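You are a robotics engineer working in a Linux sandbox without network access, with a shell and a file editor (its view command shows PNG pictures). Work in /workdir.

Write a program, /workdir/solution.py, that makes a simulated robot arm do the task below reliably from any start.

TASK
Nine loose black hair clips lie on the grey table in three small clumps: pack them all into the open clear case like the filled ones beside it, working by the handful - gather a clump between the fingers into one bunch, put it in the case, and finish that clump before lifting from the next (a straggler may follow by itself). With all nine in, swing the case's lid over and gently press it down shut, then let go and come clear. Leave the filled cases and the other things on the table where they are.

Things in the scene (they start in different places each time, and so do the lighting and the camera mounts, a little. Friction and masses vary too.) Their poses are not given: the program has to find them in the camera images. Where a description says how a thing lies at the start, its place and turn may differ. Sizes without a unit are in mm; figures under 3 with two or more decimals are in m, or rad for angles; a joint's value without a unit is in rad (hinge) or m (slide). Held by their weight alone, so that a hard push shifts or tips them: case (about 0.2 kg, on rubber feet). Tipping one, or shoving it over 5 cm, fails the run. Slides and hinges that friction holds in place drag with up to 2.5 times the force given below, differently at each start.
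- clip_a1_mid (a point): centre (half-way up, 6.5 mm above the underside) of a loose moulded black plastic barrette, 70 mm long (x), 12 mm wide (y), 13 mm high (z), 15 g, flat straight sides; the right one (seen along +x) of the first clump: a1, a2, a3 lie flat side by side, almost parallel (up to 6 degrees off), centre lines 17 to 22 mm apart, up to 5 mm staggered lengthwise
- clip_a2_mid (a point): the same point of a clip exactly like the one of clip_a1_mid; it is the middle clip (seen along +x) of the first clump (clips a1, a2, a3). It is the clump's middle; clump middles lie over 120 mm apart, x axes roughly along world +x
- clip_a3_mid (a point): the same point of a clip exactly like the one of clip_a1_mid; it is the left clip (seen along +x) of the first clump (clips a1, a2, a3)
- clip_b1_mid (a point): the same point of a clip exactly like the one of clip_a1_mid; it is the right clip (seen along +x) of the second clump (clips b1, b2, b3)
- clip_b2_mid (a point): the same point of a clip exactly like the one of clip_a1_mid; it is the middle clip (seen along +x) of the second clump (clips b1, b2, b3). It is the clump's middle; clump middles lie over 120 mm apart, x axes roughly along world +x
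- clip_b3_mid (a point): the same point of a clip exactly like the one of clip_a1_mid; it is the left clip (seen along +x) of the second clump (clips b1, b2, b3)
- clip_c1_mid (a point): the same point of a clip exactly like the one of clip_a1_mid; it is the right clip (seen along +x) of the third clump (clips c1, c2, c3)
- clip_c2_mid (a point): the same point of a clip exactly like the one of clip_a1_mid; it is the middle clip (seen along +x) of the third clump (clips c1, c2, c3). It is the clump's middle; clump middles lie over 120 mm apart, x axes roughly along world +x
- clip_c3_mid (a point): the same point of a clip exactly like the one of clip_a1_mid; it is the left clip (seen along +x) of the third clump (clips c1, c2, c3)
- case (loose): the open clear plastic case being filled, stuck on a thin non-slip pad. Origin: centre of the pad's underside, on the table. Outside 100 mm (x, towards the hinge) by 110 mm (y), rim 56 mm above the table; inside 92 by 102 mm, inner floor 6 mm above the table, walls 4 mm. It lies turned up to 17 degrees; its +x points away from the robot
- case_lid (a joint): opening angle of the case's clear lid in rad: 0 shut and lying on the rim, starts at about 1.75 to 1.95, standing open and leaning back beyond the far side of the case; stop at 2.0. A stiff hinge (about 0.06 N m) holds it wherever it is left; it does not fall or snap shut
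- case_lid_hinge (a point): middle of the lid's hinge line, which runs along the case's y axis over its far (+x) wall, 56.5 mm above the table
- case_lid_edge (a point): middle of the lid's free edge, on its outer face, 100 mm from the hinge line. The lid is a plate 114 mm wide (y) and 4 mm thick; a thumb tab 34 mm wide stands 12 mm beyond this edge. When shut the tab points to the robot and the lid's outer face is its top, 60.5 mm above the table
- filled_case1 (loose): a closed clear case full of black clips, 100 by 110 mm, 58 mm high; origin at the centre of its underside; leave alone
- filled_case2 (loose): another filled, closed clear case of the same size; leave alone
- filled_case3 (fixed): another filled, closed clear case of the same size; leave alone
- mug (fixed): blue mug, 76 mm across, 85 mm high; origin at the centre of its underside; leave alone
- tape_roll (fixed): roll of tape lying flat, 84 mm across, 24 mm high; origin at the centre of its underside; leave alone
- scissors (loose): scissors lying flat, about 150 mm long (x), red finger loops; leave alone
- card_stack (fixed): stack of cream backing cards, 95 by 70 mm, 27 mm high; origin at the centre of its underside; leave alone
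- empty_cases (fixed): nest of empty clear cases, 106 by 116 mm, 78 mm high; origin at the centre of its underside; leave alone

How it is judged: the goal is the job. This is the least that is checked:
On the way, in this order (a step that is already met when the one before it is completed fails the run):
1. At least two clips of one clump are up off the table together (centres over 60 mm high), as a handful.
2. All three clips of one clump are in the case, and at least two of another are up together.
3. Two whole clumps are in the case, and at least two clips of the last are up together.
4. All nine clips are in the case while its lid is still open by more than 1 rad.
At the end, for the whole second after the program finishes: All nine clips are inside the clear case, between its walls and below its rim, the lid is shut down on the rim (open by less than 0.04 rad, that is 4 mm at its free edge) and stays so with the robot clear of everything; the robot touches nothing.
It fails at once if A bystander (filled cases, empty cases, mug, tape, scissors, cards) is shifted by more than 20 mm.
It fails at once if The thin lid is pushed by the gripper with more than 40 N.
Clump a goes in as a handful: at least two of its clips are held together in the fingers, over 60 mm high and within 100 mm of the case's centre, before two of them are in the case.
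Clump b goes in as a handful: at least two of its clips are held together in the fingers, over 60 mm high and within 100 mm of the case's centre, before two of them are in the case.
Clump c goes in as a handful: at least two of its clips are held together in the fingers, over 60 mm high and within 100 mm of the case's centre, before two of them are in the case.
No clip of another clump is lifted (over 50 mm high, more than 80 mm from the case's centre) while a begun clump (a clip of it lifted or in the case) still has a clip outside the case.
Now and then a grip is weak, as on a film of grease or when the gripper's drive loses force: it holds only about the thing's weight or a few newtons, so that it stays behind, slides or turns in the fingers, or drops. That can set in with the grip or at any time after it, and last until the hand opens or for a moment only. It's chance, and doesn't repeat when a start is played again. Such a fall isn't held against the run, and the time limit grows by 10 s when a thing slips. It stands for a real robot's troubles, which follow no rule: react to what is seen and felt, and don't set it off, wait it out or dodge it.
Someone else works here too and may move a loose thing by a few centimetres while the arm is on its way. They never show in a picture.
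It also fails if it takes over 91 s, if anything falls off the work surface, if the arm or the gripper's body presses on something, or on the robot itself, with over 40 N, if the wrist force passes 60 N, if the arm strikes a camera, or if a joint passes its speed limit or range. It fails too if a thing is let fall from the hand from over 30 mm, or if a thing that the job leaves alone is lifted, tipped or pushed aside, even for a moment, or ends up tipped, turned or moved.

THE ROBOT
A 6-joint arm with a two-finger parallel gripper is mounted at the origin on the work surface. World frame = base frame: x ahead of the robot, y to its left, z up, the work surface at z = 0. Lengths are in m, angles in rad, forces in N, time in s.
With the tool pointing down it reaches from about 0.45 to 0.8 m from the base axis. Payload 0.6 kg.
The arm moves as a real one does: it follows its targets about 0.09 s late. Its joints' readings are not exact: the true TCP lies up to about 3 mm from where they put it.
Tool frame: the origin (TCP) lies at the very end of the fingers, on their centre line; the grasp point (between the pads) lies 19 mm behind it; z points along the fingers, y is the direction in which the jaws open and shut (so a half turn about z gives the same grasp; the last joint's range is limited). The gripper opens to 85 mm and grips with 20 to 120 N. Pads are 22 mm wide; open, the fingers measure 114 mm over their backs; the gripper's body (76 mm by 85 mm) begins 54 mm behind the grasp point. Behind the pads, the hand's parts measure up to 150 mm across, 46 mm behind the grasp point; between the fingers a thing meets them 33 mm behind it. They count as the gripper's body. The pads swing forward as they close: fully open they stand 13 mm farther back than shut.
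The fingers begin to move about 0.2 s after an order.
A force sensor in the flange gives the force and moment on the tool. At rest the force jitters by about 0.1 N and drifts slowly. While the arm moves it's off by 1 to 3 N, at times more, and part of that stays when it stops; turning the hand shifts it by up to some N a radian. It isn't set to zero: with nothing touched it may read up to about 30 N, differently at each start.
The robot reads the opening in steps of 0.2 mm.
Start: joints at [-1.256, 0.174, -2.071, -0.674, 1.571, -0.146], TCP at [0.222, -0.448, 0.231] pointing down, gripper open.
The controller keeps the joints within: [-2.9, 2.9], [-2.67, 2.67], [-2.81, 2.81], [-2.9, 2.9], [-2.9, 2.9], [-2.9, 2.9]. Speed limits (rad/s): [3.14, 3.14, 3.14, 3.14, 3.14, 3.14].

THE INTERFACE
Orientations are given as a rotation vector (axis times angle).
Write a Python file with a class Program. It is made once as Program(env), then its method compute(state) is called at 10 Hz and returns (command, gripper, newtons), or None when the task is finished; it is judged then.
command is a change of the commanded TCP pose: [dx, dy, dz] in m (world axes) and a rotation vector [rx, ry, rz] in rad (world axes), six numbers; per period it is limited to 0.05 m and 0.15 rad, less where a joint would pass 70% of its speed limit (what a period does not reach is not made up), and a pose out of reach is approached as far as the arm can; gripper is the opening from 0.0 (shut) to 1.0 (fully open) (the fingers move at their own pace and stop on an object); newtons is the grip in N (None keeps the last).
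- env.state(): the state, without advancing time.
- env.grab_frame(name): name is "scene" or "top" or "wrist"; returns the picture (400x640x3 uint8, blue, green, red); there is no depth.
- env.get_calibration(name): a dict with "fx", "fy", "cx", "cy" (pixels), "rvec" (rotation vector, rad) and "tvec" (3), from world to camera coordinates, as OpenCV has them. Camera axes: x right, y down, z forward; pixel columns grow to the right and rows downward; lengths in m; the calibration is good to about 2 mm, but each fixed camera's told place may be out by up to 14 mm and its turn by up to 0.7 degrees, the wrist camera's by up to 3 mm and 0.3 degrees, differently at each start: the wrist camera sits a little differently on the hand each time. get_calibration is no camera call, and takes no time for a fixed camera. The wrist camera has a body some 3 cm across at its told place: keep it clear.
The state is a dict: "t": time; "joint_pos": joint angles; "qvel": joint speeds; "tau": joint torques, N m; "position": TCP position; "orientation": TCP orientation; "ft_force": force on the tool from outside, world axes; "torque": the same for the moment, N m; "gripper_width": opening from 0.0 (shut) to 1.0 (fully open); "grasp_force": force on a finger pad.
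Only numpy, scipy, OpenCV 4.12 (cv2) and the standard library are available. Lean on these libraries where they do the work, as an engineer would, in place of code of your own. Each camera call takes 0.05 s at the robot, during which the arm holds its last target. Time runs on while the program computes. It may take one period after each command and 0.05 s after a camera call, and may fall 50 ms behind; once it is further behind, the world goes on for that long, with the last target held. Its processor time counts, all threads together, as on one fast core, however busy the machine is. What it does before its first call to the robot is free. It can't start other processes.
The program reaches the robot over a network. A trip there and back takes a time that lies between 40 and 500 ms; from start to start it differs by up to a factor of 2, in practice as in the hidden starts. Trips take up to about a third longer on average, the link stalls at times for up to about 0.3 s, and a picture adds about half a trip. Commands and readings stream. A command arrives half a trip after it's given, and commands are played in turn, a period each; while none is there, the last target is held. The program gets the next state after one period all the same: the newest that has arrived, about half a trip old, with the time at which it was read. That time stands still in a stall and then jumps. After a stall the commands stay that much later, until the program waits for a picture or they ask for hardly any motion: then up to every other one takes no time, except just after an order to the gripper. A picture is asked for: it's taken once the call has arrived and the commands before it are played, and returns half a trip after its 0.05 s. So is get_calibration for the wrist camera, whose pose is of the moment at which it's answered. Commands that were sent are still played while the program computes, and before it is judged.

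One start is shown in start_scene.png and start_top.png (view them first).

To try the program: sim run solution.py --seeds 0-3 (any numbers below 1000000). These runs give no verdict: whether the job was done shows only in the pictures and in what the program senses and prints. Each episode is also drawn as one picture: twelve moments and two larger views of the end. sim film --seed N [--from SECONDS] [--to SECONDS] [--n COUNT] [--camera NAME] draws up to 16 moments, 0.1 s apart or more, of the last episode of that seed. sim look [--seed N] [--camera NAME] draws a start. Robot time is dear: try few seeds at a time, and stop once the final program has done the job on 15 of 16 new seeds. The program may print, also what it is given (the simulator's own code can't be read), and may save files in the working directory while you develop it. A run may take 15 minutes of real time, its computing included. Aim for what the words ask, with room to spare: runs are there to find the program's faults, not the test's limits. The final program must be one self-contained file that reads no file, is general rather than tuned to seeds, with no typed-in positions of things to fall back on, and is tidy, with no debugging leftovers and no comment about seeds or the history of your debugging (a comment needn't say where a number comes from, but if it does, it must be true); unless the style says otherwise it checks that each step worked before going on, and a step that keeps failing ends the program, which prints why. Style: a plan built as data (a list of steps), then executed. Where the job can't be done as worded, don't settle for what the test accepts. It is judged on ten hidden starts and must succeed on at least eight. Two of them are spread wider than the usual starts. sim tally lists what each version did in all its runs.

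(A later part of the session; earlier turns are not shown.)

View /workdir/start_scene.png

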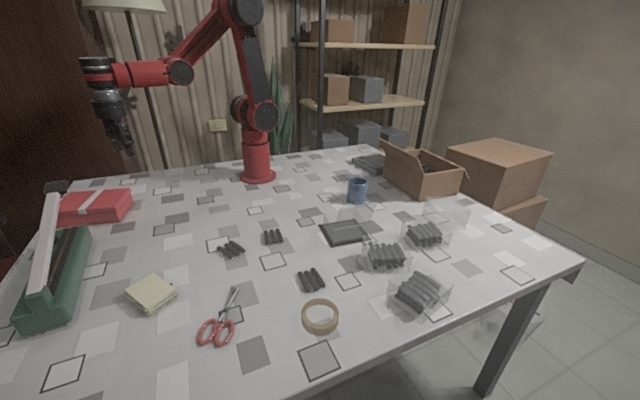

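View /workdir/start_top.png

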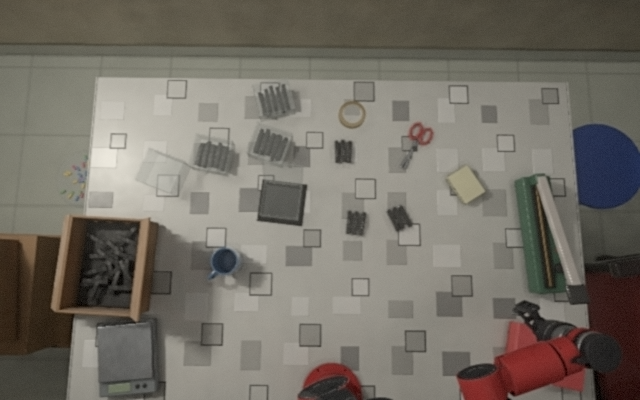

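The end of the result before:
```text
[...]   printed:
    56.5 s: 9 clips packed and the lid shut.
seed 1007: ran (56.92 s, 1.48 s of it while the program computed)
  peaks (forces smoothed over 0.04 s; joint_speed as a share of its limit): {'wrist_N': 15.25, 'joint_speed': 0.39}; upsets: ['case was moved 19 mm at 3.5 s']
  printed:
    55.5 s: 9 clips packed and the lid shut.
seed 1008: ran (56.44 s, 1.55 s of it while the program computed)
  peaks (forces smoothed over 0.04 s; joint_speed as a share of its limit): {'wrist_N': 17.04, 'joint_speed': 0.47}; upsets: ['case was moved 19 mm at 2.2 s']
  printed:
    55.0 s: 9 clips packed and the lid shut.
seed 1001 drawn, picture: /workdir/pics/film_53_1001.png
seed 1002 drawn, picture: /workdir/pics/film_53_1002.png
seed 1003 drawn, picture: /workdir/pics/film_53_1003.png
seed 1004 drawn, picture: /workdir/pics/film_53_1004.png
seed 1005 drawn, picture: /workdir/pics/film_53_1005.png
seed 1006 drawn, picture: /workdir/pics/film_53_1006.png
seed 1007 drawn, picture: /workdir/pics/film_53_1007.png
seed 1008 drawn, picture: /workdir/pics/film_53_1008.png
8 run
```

```bash
cd /workdir && cat -n solution.py | sed -n 1,560p
```

```bash
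cd /workdir && cat -n solution.py | sed -n 560,1200p
```

View /workdir/pics/film_53_1001.png

```text
     1	"""Pack three clumps of hair clips into a clear case, by the handful, and shut its lid.
     2	
     3	The top camera gives the rough layout; the wrist camera measures clips and case just before
     4	they are touched; the gripper's opening counts the clips in the hand; the force sensor finds
     5	the table and the shut lid.  The hand works leaning back towards the robot, which keeps the
     6	wrist camera clear of the open lid and makes it look straight down.
     7	
     8	A hand pose is (x, y, z, yaw, tilt); a flat pose is (x, y, yaw).  Units: m, rad, N, s.
     9	"""
    10	from collections import namedtuple
    11	from functools import cache
    12	from itertools import combinations, product
    13	
    14	import cv2
    15	import numpy as np
    16	from scipy.optimize import least_squares, linear_sum_assignment
    17	from scipy.spatial.transform import Rotation
    18	
    19	cv2.setNumThreads(1)
    20	
    21	# Robot
    22	PERIOD = 0.1
    23	START_POSE = (0.222, -0.448, 0.231, -1.110, 0.0)
    24	SHOULDER_Z, SIDE_OFFSET = 0.2916, 0.0724
    25	UPPER_ARM, FOREARM, WRIST_LINK, TOOL_LENGTH = 0.3564, 0.2867, 0.2091, 0.2325
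    26	MIN_WRIST_RADIUS = 0.137        # with joint 4 much nearer the base axis, the arm folds onto itself
    27	MAX_GAP = 0.085
    28	PAD_HALF = 0.011
    29	GRIP_FORCE = 40.0
    30	
    31	# Things
    32	CLIP_LENGTH, CLIP_WIDTH, CLIP_HEIGHT = 0.070, 0.012, 0.013
    33	CLIP_SEEN_Z = 0.009                         # mean height of a clip's arched top
    34	MAT_HALF = np.array([0.064, 0.069])         # the dark non-slip pad under the case
    35	CASE_HALF, FLOOR_HALF = np.array([0.050, 0.055]), np.array([0.046, 0.051])
    36	CASE_FLOOR, CASE_RIM = 0.006, 0.056
    37	HINGE_X, HINGE_Z = 0.050, 0.0565
    38	LID_LENGTH, LID_HALF_WIDTH, LID_TOP = 0.112, 0.057, 0.0605
    39	LID_OPEN_RANGE = (1.75, 2.0)
    40	FILLED_HEIGHT = 0.058
    41	WORK_CENTRE, WORK_HALF = (0.56, 0.03, 0.0), (0.32, 0.46)
    42	
    43	# Working heights and attitude
    44	TILT = 0.28
    45	LOOK_Z, CARRY_Z, HOVER_Z, OVER_LID_Z = 0.13, 0.095, 0.03, 0.195
    46	MAX_STAGGER = 0.014             # a bunch staggered by more than this is too long for the case
    47	PLACE_X = -0.001                # where along the case's x axis the clips' middles are put
    48	LOWEST_RELEASE_Z = 0.0175       # any lower, the opening finger joints would meet the rim
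    49	
    50	
    51	class StepFailed(Exception):
    52	    """A step did not have the effect it should have."""
    53	
    54	
    55	# ---------------------------------------------------------------- geometry
    56	
    57	def rot2(yaw):
    58	    return np.array([[np.cos(yaw), -np.sin(yaw)], [np.sin(yaw), np.cos(yaw)]])
    59	
    60	
    61	def to_world(frame, xy):
    62	    return np.asarray(xy) @ rot2(frame[2]).T + frame[:2]
    63	
    64	
    65	def to_local(frame, xy):
    66	    return (np.asarray(xy) - frame[:2]) @ rot2(frame[2])
    67	
    68	
    69	def wrap_axis(angle):
    70	    """The angle of an undirected axis, within a quarter turn of zero."""
    71	    return (angle + np.pi / 2) % np.pi - np.pi / 2
    72	
    73	
    74	def common_axis(clips):
    75	    """The mean direction of some clips, or None if they are not roughly parallel."""
    76	    axis = np.angle(np.exp(2j * clips[:, 2]).sum()) / 2
    77	    return axis if abs(wrap_axis(clips[:, 2] - axis)).max() < 0.45 else None
    78	
    79	
    80	def attitude(pose):
    81	    """Tool orientation of one or many hand poses."""
    82	    pose = np.asarray(pose)
    83	    angles = np.stack([pose[..., 3], -pose[..., 4], np.full_like(pose[..., 3], np.pi)], -1)
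    84	    return Rotation.from_euler("ZYX", angles)
    85	
    86	
    87	def solve_arm(poses):
    88	    """Joint angles for hand poses, and the distance of joint 4 from the base axis."""
    89	    tool = attitude(poses)
    90	    x, y, z = (poses[:, :3] - TOOL_LENGTH * tool.apply([0, 0, 1])).T
    91	    radius = np.hypot(x, y)
    92	    q1 = np.arctan2(y, x) - np.arcsin(SIDE_OFFSET / radius)
    93	    pitch, roll, spin = (Rotation.from_euler("z", -q1[:, None]) * tool
    94	                         * Rotation.from_euler("x", np.pi)).as_euler("YXZ").T
    95	    out = np.sqrt(radius ** 2 - SIDE_OFFSET ** 2) - WRIST_LINK * np.cos(pitch)
    96	    up = z - SHOULDER_Z + WRIST_LINK * np.sin(pitch)
    97	    cos_bend = (out ** 2 + up ** 2 - UPPER_ARM ** 2 - FOREARM ** 2) / (2 * UPPER_ARM * FOREARM)
    98	    bend = np.arccos(np.clip(cos_bend, -1, 1))
    99	    q2 = np.arctan2(out, up) - np.arctan2(FOREARM * np.sin(bend), UPPER_ARM + FOREARM * np.cos(bend))
   100	    return np.stack([q1, q2, -bend, pitch + np.pi / 2 - q2 - bend, roll + np.pi / 2, -spin], 1), out
   101	
   102	
   103	def limit_tilt(poses):
   104	    """The poses, leaning less wherever the arm would otherwise fold too far."""
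   105	    poses = np.array(poses, float, ndmin=2)
   106	    for _ in range(4):
   107	        short = np.maximum(MIN_WRIST_RADIUS - solve_arm(poses)[1], 0)
   108	        if short.max() < 1e-4:
   109	            break
   110	        poses[:, 4] = np.maximum(poses[:, 4] - short / 0.2, -0.2)
   111	    return poses
   112	
   113	
   114	def subdivide(points, pieces):
   115	    """A polyline with each leg cut into equal pieces."""
   116	    points = np.asarray(points, float)
   117	    at = np.linspace(0, len(points) - 1, pieces * (len(points) - 1) + 1)
   118	    return np.stack([np.interp(at, np.arange(len(points)), column) for column in points.T], 1)
   119	
   120	
   121	def setback(gap):
   122	    """How far behind the TCP the fingertips stand: the pads swing on 57.5 mm links."""
   123	    return 0.0572 - np.sqrt(0.0575 ** 2 - (gap / 2 - 0.0055) ** 2)
   124	
   125	
   126	def tip_height(gap, tilt):
   127	    """Height above the TCP at which the fingers' lowest corner is felt to touch."""
   128	    return (setback(gap) + 0.0015) * np.cos(tilt) - 0.0065 * abs(np.sin(tilt))
   129	
   130	
   131	def finger_outline(gap):
   132	    """Points along the outer edges of the +y finger and its links, in the tool frame."""
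   133	    back, half = setback(gap), gap / 2
   134	    edge = subdivide([(PAD_HALF, half, -back), (PAD_HALF, half + 0.008, -back),
   135	                      (0.0135, half + 0.0145, -back - 0.020), (0.0135, half + 0.032, -back - 0.048),
   136	                      (0.019, 0.064 + 0.12 * gap, -0.095)], 3)
   137	    return np.vstack([edge, edge * (0, 1, 1), edge * (-1, 1, 1)])
   138	
   139	
   140	def hand_outline(gap):
   141	    """Points on the fingers, the gripper's body and the wrist camera, in the tool frame."""
   142	    finger = finger_outline(gap)
   143	    body = list(product((-0.040, 0.040), (-0.042, 0, 0.042), (-0.073, -0.10, -0.13, -0.16)))
   144	    camera = list(product((0.068, 0.100), (-0.02, 0.02), (-0.125,)))
   145	    return np.vstack([finger, finger * (1, -1, 1), body, camera])
   146	
   147	
   148	Box = namedtuple("Box", "centre axes half")
   149	
   150	
   151	def standing_box(flat, half_x, half_y, height):
   152	    axes = np.eye(3)
   153	    axes[:2, :2] = rot2(flat[2])
   154	    return Box(np.array([flat[0], flat[1], 0.0]), axes, np.array([half_x, half_y, height]))
   155	
   156	
   157	def clip_box(clip):
   158	    return standing_box(clip, CLIP_LENGTH / 2, CLIP_WIDTH / 2, CLIP_HEIGHT)
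   159	
   160	
   161	def open_lid_box(case):
   162	    """A box around every place where the open lid may stand."""
   163	    angle = np.mean(LID_OPEN_RANGE)
   164	    axes = Rotation.from_euler("ZY", [case[2], angle - np.pi]).as_matrix()
   165	    hinge = np.append(to_world(case, (HINGE_X, 0)), HINGE_Z)
   166	    half_depth = 0.002 + LID_LENGTH * np.ptp(LID_OPEN_RANGE) / 2
   167	    return Box(hinge + axes[:, 0] * LID_LENGTH / 2, axes,
   168	               np.array([LID_LENGTH / 2, LID_HALF_WIDTH, half_depth]))
   169	
   170	
   171	def clearance(points, boxes):
   172	    """Least signed distance from the points to the boxes."""
   173	    least = np.inf
   174	    for box in boxes:
   175	        over = np.abs((points - box.centre) @ box.axes) - box.half
   176	        distance = np.linalg.norm(np.maximum(over, 0), axis=-1) + np.minimum(over.max(-1), 0)
   177	        least = min(least, distance.min())
   178	    return least
   179	
   180	
   181	def placed(tool_points, poses):
   182	    """Tool-frame points in the world, for each of the hand poses."""
   183	    poses = np.atleast_2d(poses)
   184	    return tool_points @ attitude(poses).as_matrix().transpose(0, 2, 1) + poses[:, None, :3]
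   185	
   186	
   187	# ---------------------------------------------------------------- vision
   188	
   189	class View:
   190	    """A picture with its camera, and a mask of the pixels that the hand does not cover."""
   191	
   192	    def __init__(self, image, calibration, axes, origin):
   193	        c = calibration
   194	        self.image = image
   195	        self.grey = cv2.cvtColor(image, cv2.COLOR_BGR2GRAY).astype(np.float32)
   196	        self.free = np.ones(self.grey.shape, np.uint8)
   197	        self.matrix = (np.array([[c["fx"], 0, c["cx"]], [0, c["fy"], c["cy"]], [0, 0, 1]])
   198	                       @ np.column_stack([axes.T, -axes.T @ origin]))
   199	
   200	    def project(self, points):
   201	        pixels = np.asarray(points) @ self.matrix[:, :3].T + self.matrix[:, 3]
   202	        return pixels[..., :2] / pixels[..., 2:]
   203	
   204	    def cover(self, points):
   205	        """Mask the convex outline of some world points."""
   206	        hull = cv2.convexHull(self.project(points).astype(np.int32))
   207	        cv2.fillConvexPoly(self.free, hull, 0)
   208	        cv2.polylines(self.free, [hull], True, 0, 14)
   209	
   210	    def flatten(self, layer, frame, half, z, step):
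   211	        """Resample a layer onto a level grid about a flat pose: columns along x, rows along y."""
   212	        plane = np.column_stack([self.matrix[:, :2], self.matrix[:, 2] * z + self.matrix[:, 3]])
   213	        grid = np.eye(3)
   214	        grid[:2, :2], grid[:2, 2] = rot2(frame[2]) * step, to_world(frame, -np.asarray(half))
   215	        size = tuple(int(round(2 * h / step)) + 1 for h in half)
   216	        return cv2.warpPerspective(layer, plane @ grid, size, flags=cv2.WARP_INVERSE_MAP | cv2.INTER_LINEAR)
   217	
   218	    def shade(self, frame, half, z, step):
   219	        """Log brightness on such a grid, and where on it that is known."""
   220	        known = self.flatten(self.free.astype(np.float32), frame, half, z, step) > 0.99
   221	        return np.log(self.flatten(self.grey, frame, half, z, step) + 5), known
   222	
   223	
   224	def camera_pose(calibration):
   225	    """Axes and origin of a camera in the world."""
   226	    axes = Rotation.from_rotvec(np.ravel(calibration["rvec"])).as_matrix().T
   227	    return axes, -axes @ np.ravel(calibration["tvec"])
   228	
   229	
   230	def kernel_grid(radius, step, yaw):
   231	    """Coordinates, in a frame turned by yaw, of the cells of a square filter kernel."""
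   232	    n = int(np.ceil(radius / step))
   233	    y, x = np.mgrid[-n:n + 1, -n:n + 1] * step
   234	    return x * np.cos(yaw) + y * np.sin(yaw), y * np.cos(yaw) - x * np.sin(yaw)
   235	
   236	
   237	def mean_over(image, region):
   238	    return cv2.filter2D(image, -1, region.astype(np.float32) / region.sum(), borderType=cv2.BORDER_REPLICATE)
   239	
   240	
   241	def peaks(scores, yaws, count, spacing, frame, half, step):
   242	    """The best separate maxima of a stack of score maps, one map per yaw: (score, flat pose)."""
   243	    best, which = np.max(scores, 0), np.argmax(scores, 0)
   244	    found = []
   245	    for _ in range(count):
   246	        _, score, _, (col, row) = cv2.minMaxLoc(best)
   247	        xy = to_world(frame, np.array([col, row]) * step - half)
   248	        found.append((score, np.append(xy, frame[2] + yaws[which[row, col]])))
   249	        cv2.circle(best, (col, row), int(spacing / step), -9, -1)
   250	    return found
   251	
   252	
   253	def survey_case(view):
   254	    """Rough pose of the case: its pad is a rectangle that is darker than the table on all sides."""
   255	    step, yaws = 0.004, np.linspace(-0.5, 0.5, 11)
   256	    shade, _ = view.shade(WORK_CENTRE, WORK_HALF, 0.002, step)
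   257	    scores = []
   258	    for yaw in yaws:
   259	        x, y = kernel_grid(0.11, step, yaw)
   260	        beyond = np.maximum(abs(x) - MAT_HALF[0], abs(y) - MAT_HALF[1])
   261	        inside = (beyond < -0.002)
   262	        mean = mean_over(shade, inside)
   263	        spread = np.sqrt(np.maximum(mean_over(shade ** 2, inside) - mean ** 2, 0))
   264	        scores.append(mean_over(shade, (beyond > 0.002) & (beyond < 0.014)) - mean - 0.5 * spread)
   265	    return peaks(scores, yaws, 1, 0.1, WORK_CENTRE, WORK_HALF, step)[0]
   266	
   267	
   268	def survey_clumps(view, case):
   269	    """Rough places of the three clumps: compact, dark, colourless spots."""
   270	    step = 0.003
   271	    shade, _ = view.shade(WORK_CENTRE, WORK_HALF, 0.007, step)
   272	    colour = view.flatten(view.image, WORK_CENTRE, WORK_HALF, 0.007, step).astype(np.float32) + 5
   273	    tint = np.log(colour[..., 2] / colour[..., 0])
   274	    tint = abs(tint - np.median(tint))
   275	    radius = np.hypot(*kernel_grid(0.06, step, 0))
   276	    score = (mean_over(shade, (radius > 0.044) & (radius < 0.058)) - mean_over(shade, radius < 0.026)
   277	             - 2 * mean_over(np.maximum(tint - 0.15, 0), radius < 0.04))
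   278	    cell = (to_local(WORK_CENTRE, case[:2]) + WORK_HALF) / step
   279	    cv2.circle(score, tuple(int(c) for c in cell), int(0.085 / step), -9, -1)
   280	    return peaks([score], [0.0], 3, 0.06, WORK_CENTRE, WORK_HALF, step)
   281	
   282	
   283	def survey_filled_cases(view):
   284	    """Poses of the filled cases: five dark stripes side by side."""
   285	    step, yaws = 0.003, np.linspace(-0.45, 0.45, 11)
   286	    shade, _ = view.shade(WORK_CENTRE, WORK_HALF, 0.045, step)
   287	    scores = []
   288	    for yaw in yaws:
   289	        x, y = kernel_grid(0.07, step, yaw)
   290	        block = (abs(x) < 0.036) & (abs(y) < 0.043)
   291	        border = (abs(x) < 0.048) & (abs(y) < 0.053) & ~block
   292	        ripple = np.cos(2 * np.pi * y / 0.018) * block
   293	        ripple = (ripple - block * ripple.sum() / block.sum()) / block.sum()
   294	        stripes = -cv2.filter2D(shade, -1, ripple.astype(np.float32))
   295	        scores.append(np.minimum(stripes, 0.04) * 5
   296	                      + np.minimum(mean_over(shade, border) - mean_over(shade, block), 0.35))
   297	    return peaks(scores, yaws, 10, 0.09, WORK_CENTRE, WORK_HALF, step)
   298	
   299	
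   300	def survey_scissors(view):
   301	    """Place of the scissors' red loops, or None."""
   302	    step = 0.004
   303	    colour = view.flatten(view.image, WORK_CENTRE, WORK_HALF, 0.005, step).astype(np.float32) + 5
   304	    red = (colour[..., 2] > 1.3 * colour[..., 1]).astype(np.float32)
   305	    radius = np.hypot(*kernel_grid(0.08, step, 0))
   306	    score = mean_over(red, radius < 0.04) - 3 * mean_over(red, (radius > 0.055) & (radius < 0.08))
   307	    strength, loops = peaks([score], [0.0], 1, 0.1, WORK_CENTRE, WORK_HALF, step)[0]
   308	    return loops[:2] if strength > 0.1 else None
   309	
   310	
   311	def measure_survey_error(top, wrist, centre):
   312	    """What to add to places seen by the top camera, found by matching the table in both pictures."""
   313	    step, frame, half, search = 0.002, np.array([*centre, 0.0]), np.array([0.11, 0.18]), 0.04
   314	    patch, known = wrist.shade(frame, half, 0.0, step)
   315	    match = cv2.matchTemplate(top.shade(frame, half + search, 0.0, step)[0], cv2.GaussianBlur(patch, (5, 5), 0),
   316	                              cv2.TM_CCOEFF_NORMED, mask=cv2.erode(known.astype(np.uint8), np.ones((5, 5))))
   317	    _, quality, _, cell = cv2.minMaxLoc(match)
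   318	    return search - np.array(cell) * step if quality > 0.6 else np.zeros(2)
   319	
   320	
   321	def search_case(view, guess, table):
   322	    """The pose within 6 cm of a guess that best fits the outline of the case's pad."""
   323	    step, half, search = 0.001, np.array([0.135, 0.14]), 60
   324	    col, row = np.round(half / step).astype(int)
   325	    unmoved = 0.3 * np.exp(-(np.hypot(*np.mgrid[-search:search + 1, -search:search + 1]) / 7) ** 2)
   326	
   327	    def total(image, margin):
   328	        size = tuple(2 * round(h / step) + 1 for h in MAT_HALF + margin)
   329	        return cv2.boxFilter(image, -1, size, normalize=False, borderType=cv2.BORDER_CONSTANT)
   330	
   331	    fits = []
   332	    for turn in np.radians(np.arange(-18, 18.1, 2)):
   333	        frame = guess + (0, 0, turn)
   334	        shade, known = view.shade(frame, half, 0.002, step)
   335	        known = cv2.erode(known.astype(np.uint8), np.ones((5, 5)))
   336	        dark = np.clip((table - 0.45 - shade) / 0.3, 0, 1) * known
   337	        bright = np.clip((shade - table + 0.3) / 0.15, 0, 1) * known
   338	        score = -(total(dark, 0.013) - total(dark, 0.003) + total(bright, (-0.025, -0.002))) / 1200
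   339	        for axis in (0, 1):
   340	            rise = cv2.Sobel(cv2.blur(shade, (2, 5) if axis == 0 else (5, 2)), -1, 1 - axis, axis, ksize=1)
   341	            rise = np.tanh(rise / 0.15) * known
   342	            # The floor's outline keeps glare on the lid from passing off the floor as the pad.
   343	            for outline, weight in ((MAT_HALF, 1.0), (FLOOR_HALF, 0.4)):
   344	                depth, length = round(outline[axis] / step), 2 * round(outline[1 - axis] / step) + 1
   345	                line = cv2.blur(rise, (1, length) if axis == 0 else (length, 1), borderType=cv2.BORDER_CONSTANT)
   346	                score += weight * (np.roll(line, -depth, 1 - axis) - np.roll(line, depth, 1 - axis))
   347	        window = score[row - search:row + search + 1, col - search:col + search + 1]
   348	        _, best, _, cell = cv2.minMaxLoc(window + unmoved)
   349	        fits.append((best, *to_world(frame, (np.array(cell) - search) * step), frame[2]))
   350	    return np.array(max(fits)[1:])
   351	
   352	
   353	def measure_case(view, guess):
   354	    """Pose of the case from the edges of its pad, or None if too little of it is to be seen."""
   355	    shade, known = view.shade(guess, MAT_HALF + 0.07, 0.002, 0.005)
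   356	    if known.mean() < 0.2:
   357	        return None
   358	    table = float(np.percentile(shade[known], 85))
   359	    pose = search_case(view, guess, table)
   360	
   361	    step, half = 0.0005, np.array([0.08, 0.08])
   362	    points, sides = [], []
   363	    for side in range(4):
   364	        frame = pose + (0, 0, side * np.pi / 2)
   365	        depth, width = np.roll(MAT_HALF, side)
   366	        shade, known = view.shade(frame, half, 0.002, step)
   367	        shade = cv2.GaussianBlur(shade, (1, 9), 2.0)
   368	        rise = np.roll(shade, -2, 1) - np.roll(shade, 2, 1)
   369	        first = round((half[0] + depth - 0.004) / step)
   370	        for along in np.linspace(-width + 0.004, width - 0.004, 24):
   371	            row = round((half[1] + along) / step)
   372	            profile = rise[row, first:first + 17]
   373	            if known[row, first - 2:first + 19].all() and profile.max() > 0.08:
   374	                points.append(to_world(frame, ((first + profile.argmax()) * step - half[0], along)))
   375	                sides.append(side)
   376	    if len(points) < 20:
   377	        return None
   378	    sides = np.array(sides)
   379	    normals = np.array([(1, 0), (0, 1), (-1, 0), (0, -1)])[sides]
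   380	
   381	    def misfit(flat):
   382	        return (to_local(flat, points) * normals).sum(1) - MAT_HALF[sides % 2]
   383	
   384	    pose = least_squares(misfit, pose, loss="cauchy", f_scale=0.001, x_scale=(1, 1, 15)).x
   385	    support = np.bincount(sides[abs(misfit(pose)) < 0.002], minlength=4)
   386	    if min(support[0::2].sum(), support[1::2].sum()) < 12 or support.sum() < 30:
   387	        return None
   388	    inside, known = view.shade(pose, FLOOR_HALF + (0, 0.008), 0.002, 0.002)
   389	    return pose if known.mean() > 0.05 and (inside[known] < table - 0.15).mean() > 0.85 else None
   390	
   391	
   392	def disc(size):
   393	    return cv2.getStructuringElement(cv2.MORPH_ELLIPSE, (size, size))
   394	
   395	
   396	def without_spring(shade):
   397	    """A picture (1 mm cells) without bright strips as narrow as the spring that a tumbled clip shows."""
   398	    return cv2.morphologyEx(shade, cv2.MORPH_OPEN, disc(9))
   399	
   400	
   401	def measure_clips(view, centre, reach):
   402	    """Flat poses of the clips that lie on the table within reach of a place, the clearest first."""
   403	    frame, half = np.array([*centre, 0.0]), np.array([reach + 0.04] * 2)
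   404	    fine, known = view.shade(frame, half, CLIP_SEEN_Z, 0.0005)
   405	    if not known.any():
   406	        return []
   407	    fine -= np.percentile(fine[::4, ::4][known[::4, ::4]], 70)
   408	    fine = np.where(known, fine, cv2.blur(fine * known, (25, 25)) / (cv2.blur(np.float32(known), (25, 25)) + 1e-6))
   409	    dark = np.clip(0.5 - (without_spring(cv2.pyrDown(fine)) + 0.45) / 0.25, 0, 1) * known[::2, ::2]
   410	    blobs = cv2.morphologyEx((dark > 0.5).astype(np.uint8), cv2.MORPH_OPEN, disc(7))
   411	    count, labels, stats, _ = cv2.connectedComponentsWithStats(blobs)
   412	    found = []
   413	    for label in range(1, count):
   414	        left, top, width, height, area = stats[label]
   415	        corner = np.maximum([left - 6, top - 6], 0)
   416	        rows, cols = slice(corner[1], top + height + 6), slice(corner[0], left + width + 6)
   417	        if 450 < area < 9000 and np.hypot(width, height) > 60:
   418	            blob = dark[rows, cols] * cv2.dilate((labels[rows, cols] == label).astype(np.uint8), np.ones((7, 7)))
   419	            detail = fine[2 * rows.start:2 * rows.stop, 2 * cols.start:2 * cols.stop]
   420	            for score, cell, yaw in split_blob(detail, blob):
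   421	                found.append((score, np.append(to_world(frame, (cell + corner) * 0.001 - half), yaw)))
   422	    return [clip for _, clip in sorted(found, key=lambda fit: -fit[0]) if np.linalg.norm(clip[:2] - centre) < reach]
   423	
   424	
   425	def split_blob(detail, blob):
   426	    """Explain a dark blob (1 mm cells; detail is its shade in 0.5 mm cells) as clips: (score, cell, yaw).
   427	
   428	    Shadows can be as dark as the clips; a clip is told by its crisp outline and its even top.
   429	    """
   430	    middle, size = np.array(blob.shape[::-1]) / 2, int(np.hypot(*blob.shape))
   431	    shade = cv2.pyrDown(detail)
   432	    plain = without_spring(shade)
   433	    smooth = cv2.GaussianBlur(detail, (0, 0), 0.7)
   434	    dxx, dxy, dyy = (cv2.Sobel(smooth, -1, *order, scale=0.25) for order in ((2, 0), (1, 1), (0, 2)))
   435	
   436	    def average(image, columns, rows):
   437	        return cv2.blur(image, (columns, rows), borderType=cv2.BORDER_CONSTANT)
   438	
   439	    def turned(layer, degrees):
   440	        turn = rot2(np.radians(degrees))
   441	        grid = np.column_stack([turn, middle - turn @ (size / 2, size / 2)])
   442	        return cv2.warpAffine(layer, grid, (size, size), flags=cv2.WARP_INVERSE_MAP | cv2.INTER_LINEAR)
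   443	
   444	    def unevenness(level):
   445	        return np.sqrt(np.maximum(average(average(level ** 2, 1, 9) - average(level, 1, 9) ** 2, 63, 1), 0))
   446	
   447	    @cache
   448	    def crispness(degrees):
   449	        """Strength of fine lines that run in a direction."""
   450	        c, s = float(np.cos(np.radians(degrees))), float(np.sin(np.radians(degrees)))
   451	        across, along = s * s * dxx - 2 * s * c * dxy + c * c * dyy, c * c * dxx + 2 * s * c * dxy + s * s * dyy
   452	        return cv2.pyrDown(np.tanh(np.maximum(abs(across) - abs(along), 0) / 0.08))
   453	
   454	    @cache
   455	    def score_map(degrees):
   456	        body = average(turned(blob, degrees), 65, 9)
   457	        if body.max() < 0.8:
   458	            return None
   459	        direction = 15 * round(degrees / 15)
   460	        lines = average(turned(crispness(direction % 180), degrees), 63, 1)
   461	        ends = average(turned(crispness((direction + 90) % 180), degrees), 3, 9)
   462	        lines = average(lines, 1, 2)
   463	        sides = np.sqrt(np.maximum(np.roll(lines, -6, 0) * np.roll(lines, 5, 0), 0))
   464	        ends = np.sqrt(np.maximum(np.roll(ends, -34, 1) * np.roll(ends, 34, 1), 0))
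   465	        level = turned(plain, degrees)
   466	        uneven = np.minimum(unevenness(turned(shade, degrees)), unevenness(level) + 0.15)
   467	        pale = np.maximum(average(level, 63, 9) + 0.75, 0)
   468	        return np.where(body > 0.8, sides + 0.7 * ends - 2 * uneven - pale, -1)
   469	
   470	    def best_at(degrees):
   471	        if score_map(degrees) is None:
   472	            return -1, middle, degrees
   473	        fresh = average(turned(unexplained, degrees), 65, 9)
   474	        _, score, _, cell = cv2.minMaxLoc(np.where(fresh > 0.55, score_map(degrees) + 0.6 * (fresh - 1), -1))
   475	        return score, middle + rot2(np.radians(degrees)) @ (np.array(cell) - size / 2), degrees
   476	
   477	    found, unexplained = [], blob.copy()
   478	    while unexplained.sum() > 400 and len(found) < 6:
   479	        degrees = max(map(best_at, range(-90, 90, 2)), key=lambda fit: fit[0])[2]
   480	        score, cell, degrees = max(map(best_at, range(degrees - 1, degrees + 2)), key=lambda fit: fit[0])
   481	        if score < (0.22 if len(found) < 3 else 0.45):
   482	            break
   483	        is_shadow = any(score < min(0.4, 0.55 * clearer) and np.linalg.norm(cell - place) < 14
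   484	                        for clearer, place, _ in found)
   485	        if not is_shadow:
   486	            found.append((score, cell, wrap_axis(np.radians(degrees))))
   487	        outline = cv2.boxPoints((tuple(cell), (74, 12), degrees))
   488	        cv2.fillConvexPoly(unexplained, np.round(outline).astype(np.int32), 0)
   489	    return found
   490	
   491	
   492	def touches_another(clip, clips):
   493	    """Whether another clip lies right against one of a clip's sides."""
   494	    along, across = abs(to_local(clip, np.array(clips)[:, :2])).T
   495	    return ((along < 0.02) & (across > 0.002) & (across < 0.0135)).any()
   496	
   497	
   498	def measure_jaw_offset(view, tool_axes, tcp, gap):
   499	    """How far along the tool's y axis the jaws' middle appears from where it should."""
   500	    across, edges = np.arange(-0.006, 0.006, 0.0002), []
   501	    for side in (1, -1):
   502	        lines = [[(-PAD_HALF, side * (gap / 2 + a), -setback(gap) - behind) for a in across]
   503	                 for behind in np.linspace(0.003, 0.016, 9)]
   504	        pixels = view.project(lines @ tool_axes.T + tcp).astype(np.float32)
   505	        profile = np.median(cv2.remap(view.grey, pixels, None, cv2.INTER_LINEAR), 0)
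   506	        edges.append(across[3 + np.argmax(profile[:-6] - profile[6:])])
   507	    return (edges[0] - edges[1]) / 2 if abs(edges[0] + edges[1]) < 0.003 else 0.0
   508	
   509	
   510	# ---------------------------------------------------------------- the arm
   511	
   512	class Robot:
   513	    """Motion and sensing.  Methods that take time are generators of one command per period."""
   514	
   515	    def __init__(self, env):
   516	        self.env = env
   517	        self.pose = np.array(START_POSE)        # commanded
   518	        self.gap_order = MAX_GAP
   519	        self.table_z = 0.0                      # what the arm reads at the table's true height
   520	        self.calibration = env.get_calibration("wrist")
   521	        self.state = env.state()
   522	        axes, origin = camera_pose(self.calibration)
   523	        tool = self.tool_axes()
   524	        self.camera_axes, self.camera_origin = tool.T @ axes, tool.T @ (origin - self.state["position"])
   525	
   526	    @property
   527	    def gap(self):
   528	        return self.state["gripper_width"] * MAX_GAP
   529	
   530	    @property
   531	    def height(self):
   532	        return self.state["position"][2] - self.table_z
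   533	
   534	    def tool_axes(self):
   535	        return Rotation.from_rotvec(self.state["orientation"]).as_matrix()
   536	
   537	    def clips_held(self):
   538	        """Number of clips lying side by side between the closed fingers."""
   539	        pinching = self.gap_order == 0 and self.state["grasp_force"] > 0.01
   540	        return round(self.gap / CLIP_WIDTH) if pinching else 0
   541	
   542	    def command(self, pose):
   543	        turn = (attitude(pose) * attitude(self.pose).inv()).as_rotvec()
   544	        change = np.append(pose[:3] - self.pose[:3], turn)
   545	        self.pose = np.array(pose)
   546	        return change
   547	
   548	    def rezero(self, table_z):
   549	        self.pose[2] -= table_z - self.table_z
   550	        self.table_z = table_z
   551	
   552	    def wait(self, periods):
   553	        for _ in range(periods):
   554	            yield np.zeros(6)
   555	
   556	    def move(self, waypoints, speed=0.32, interrupt=None):
   557	        """Follow hand poses smoothly.  Returns False if interrupt() called the motion off."""
   558	        path = limit_tilt(subdivide([self.pose, *waypoints], 8))
   559	        path[0] = self.pose
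   560	        legs = np.max([np.linalg.norm(np.diff(path[:, :3], axis=0), axis=1) / speed,
```

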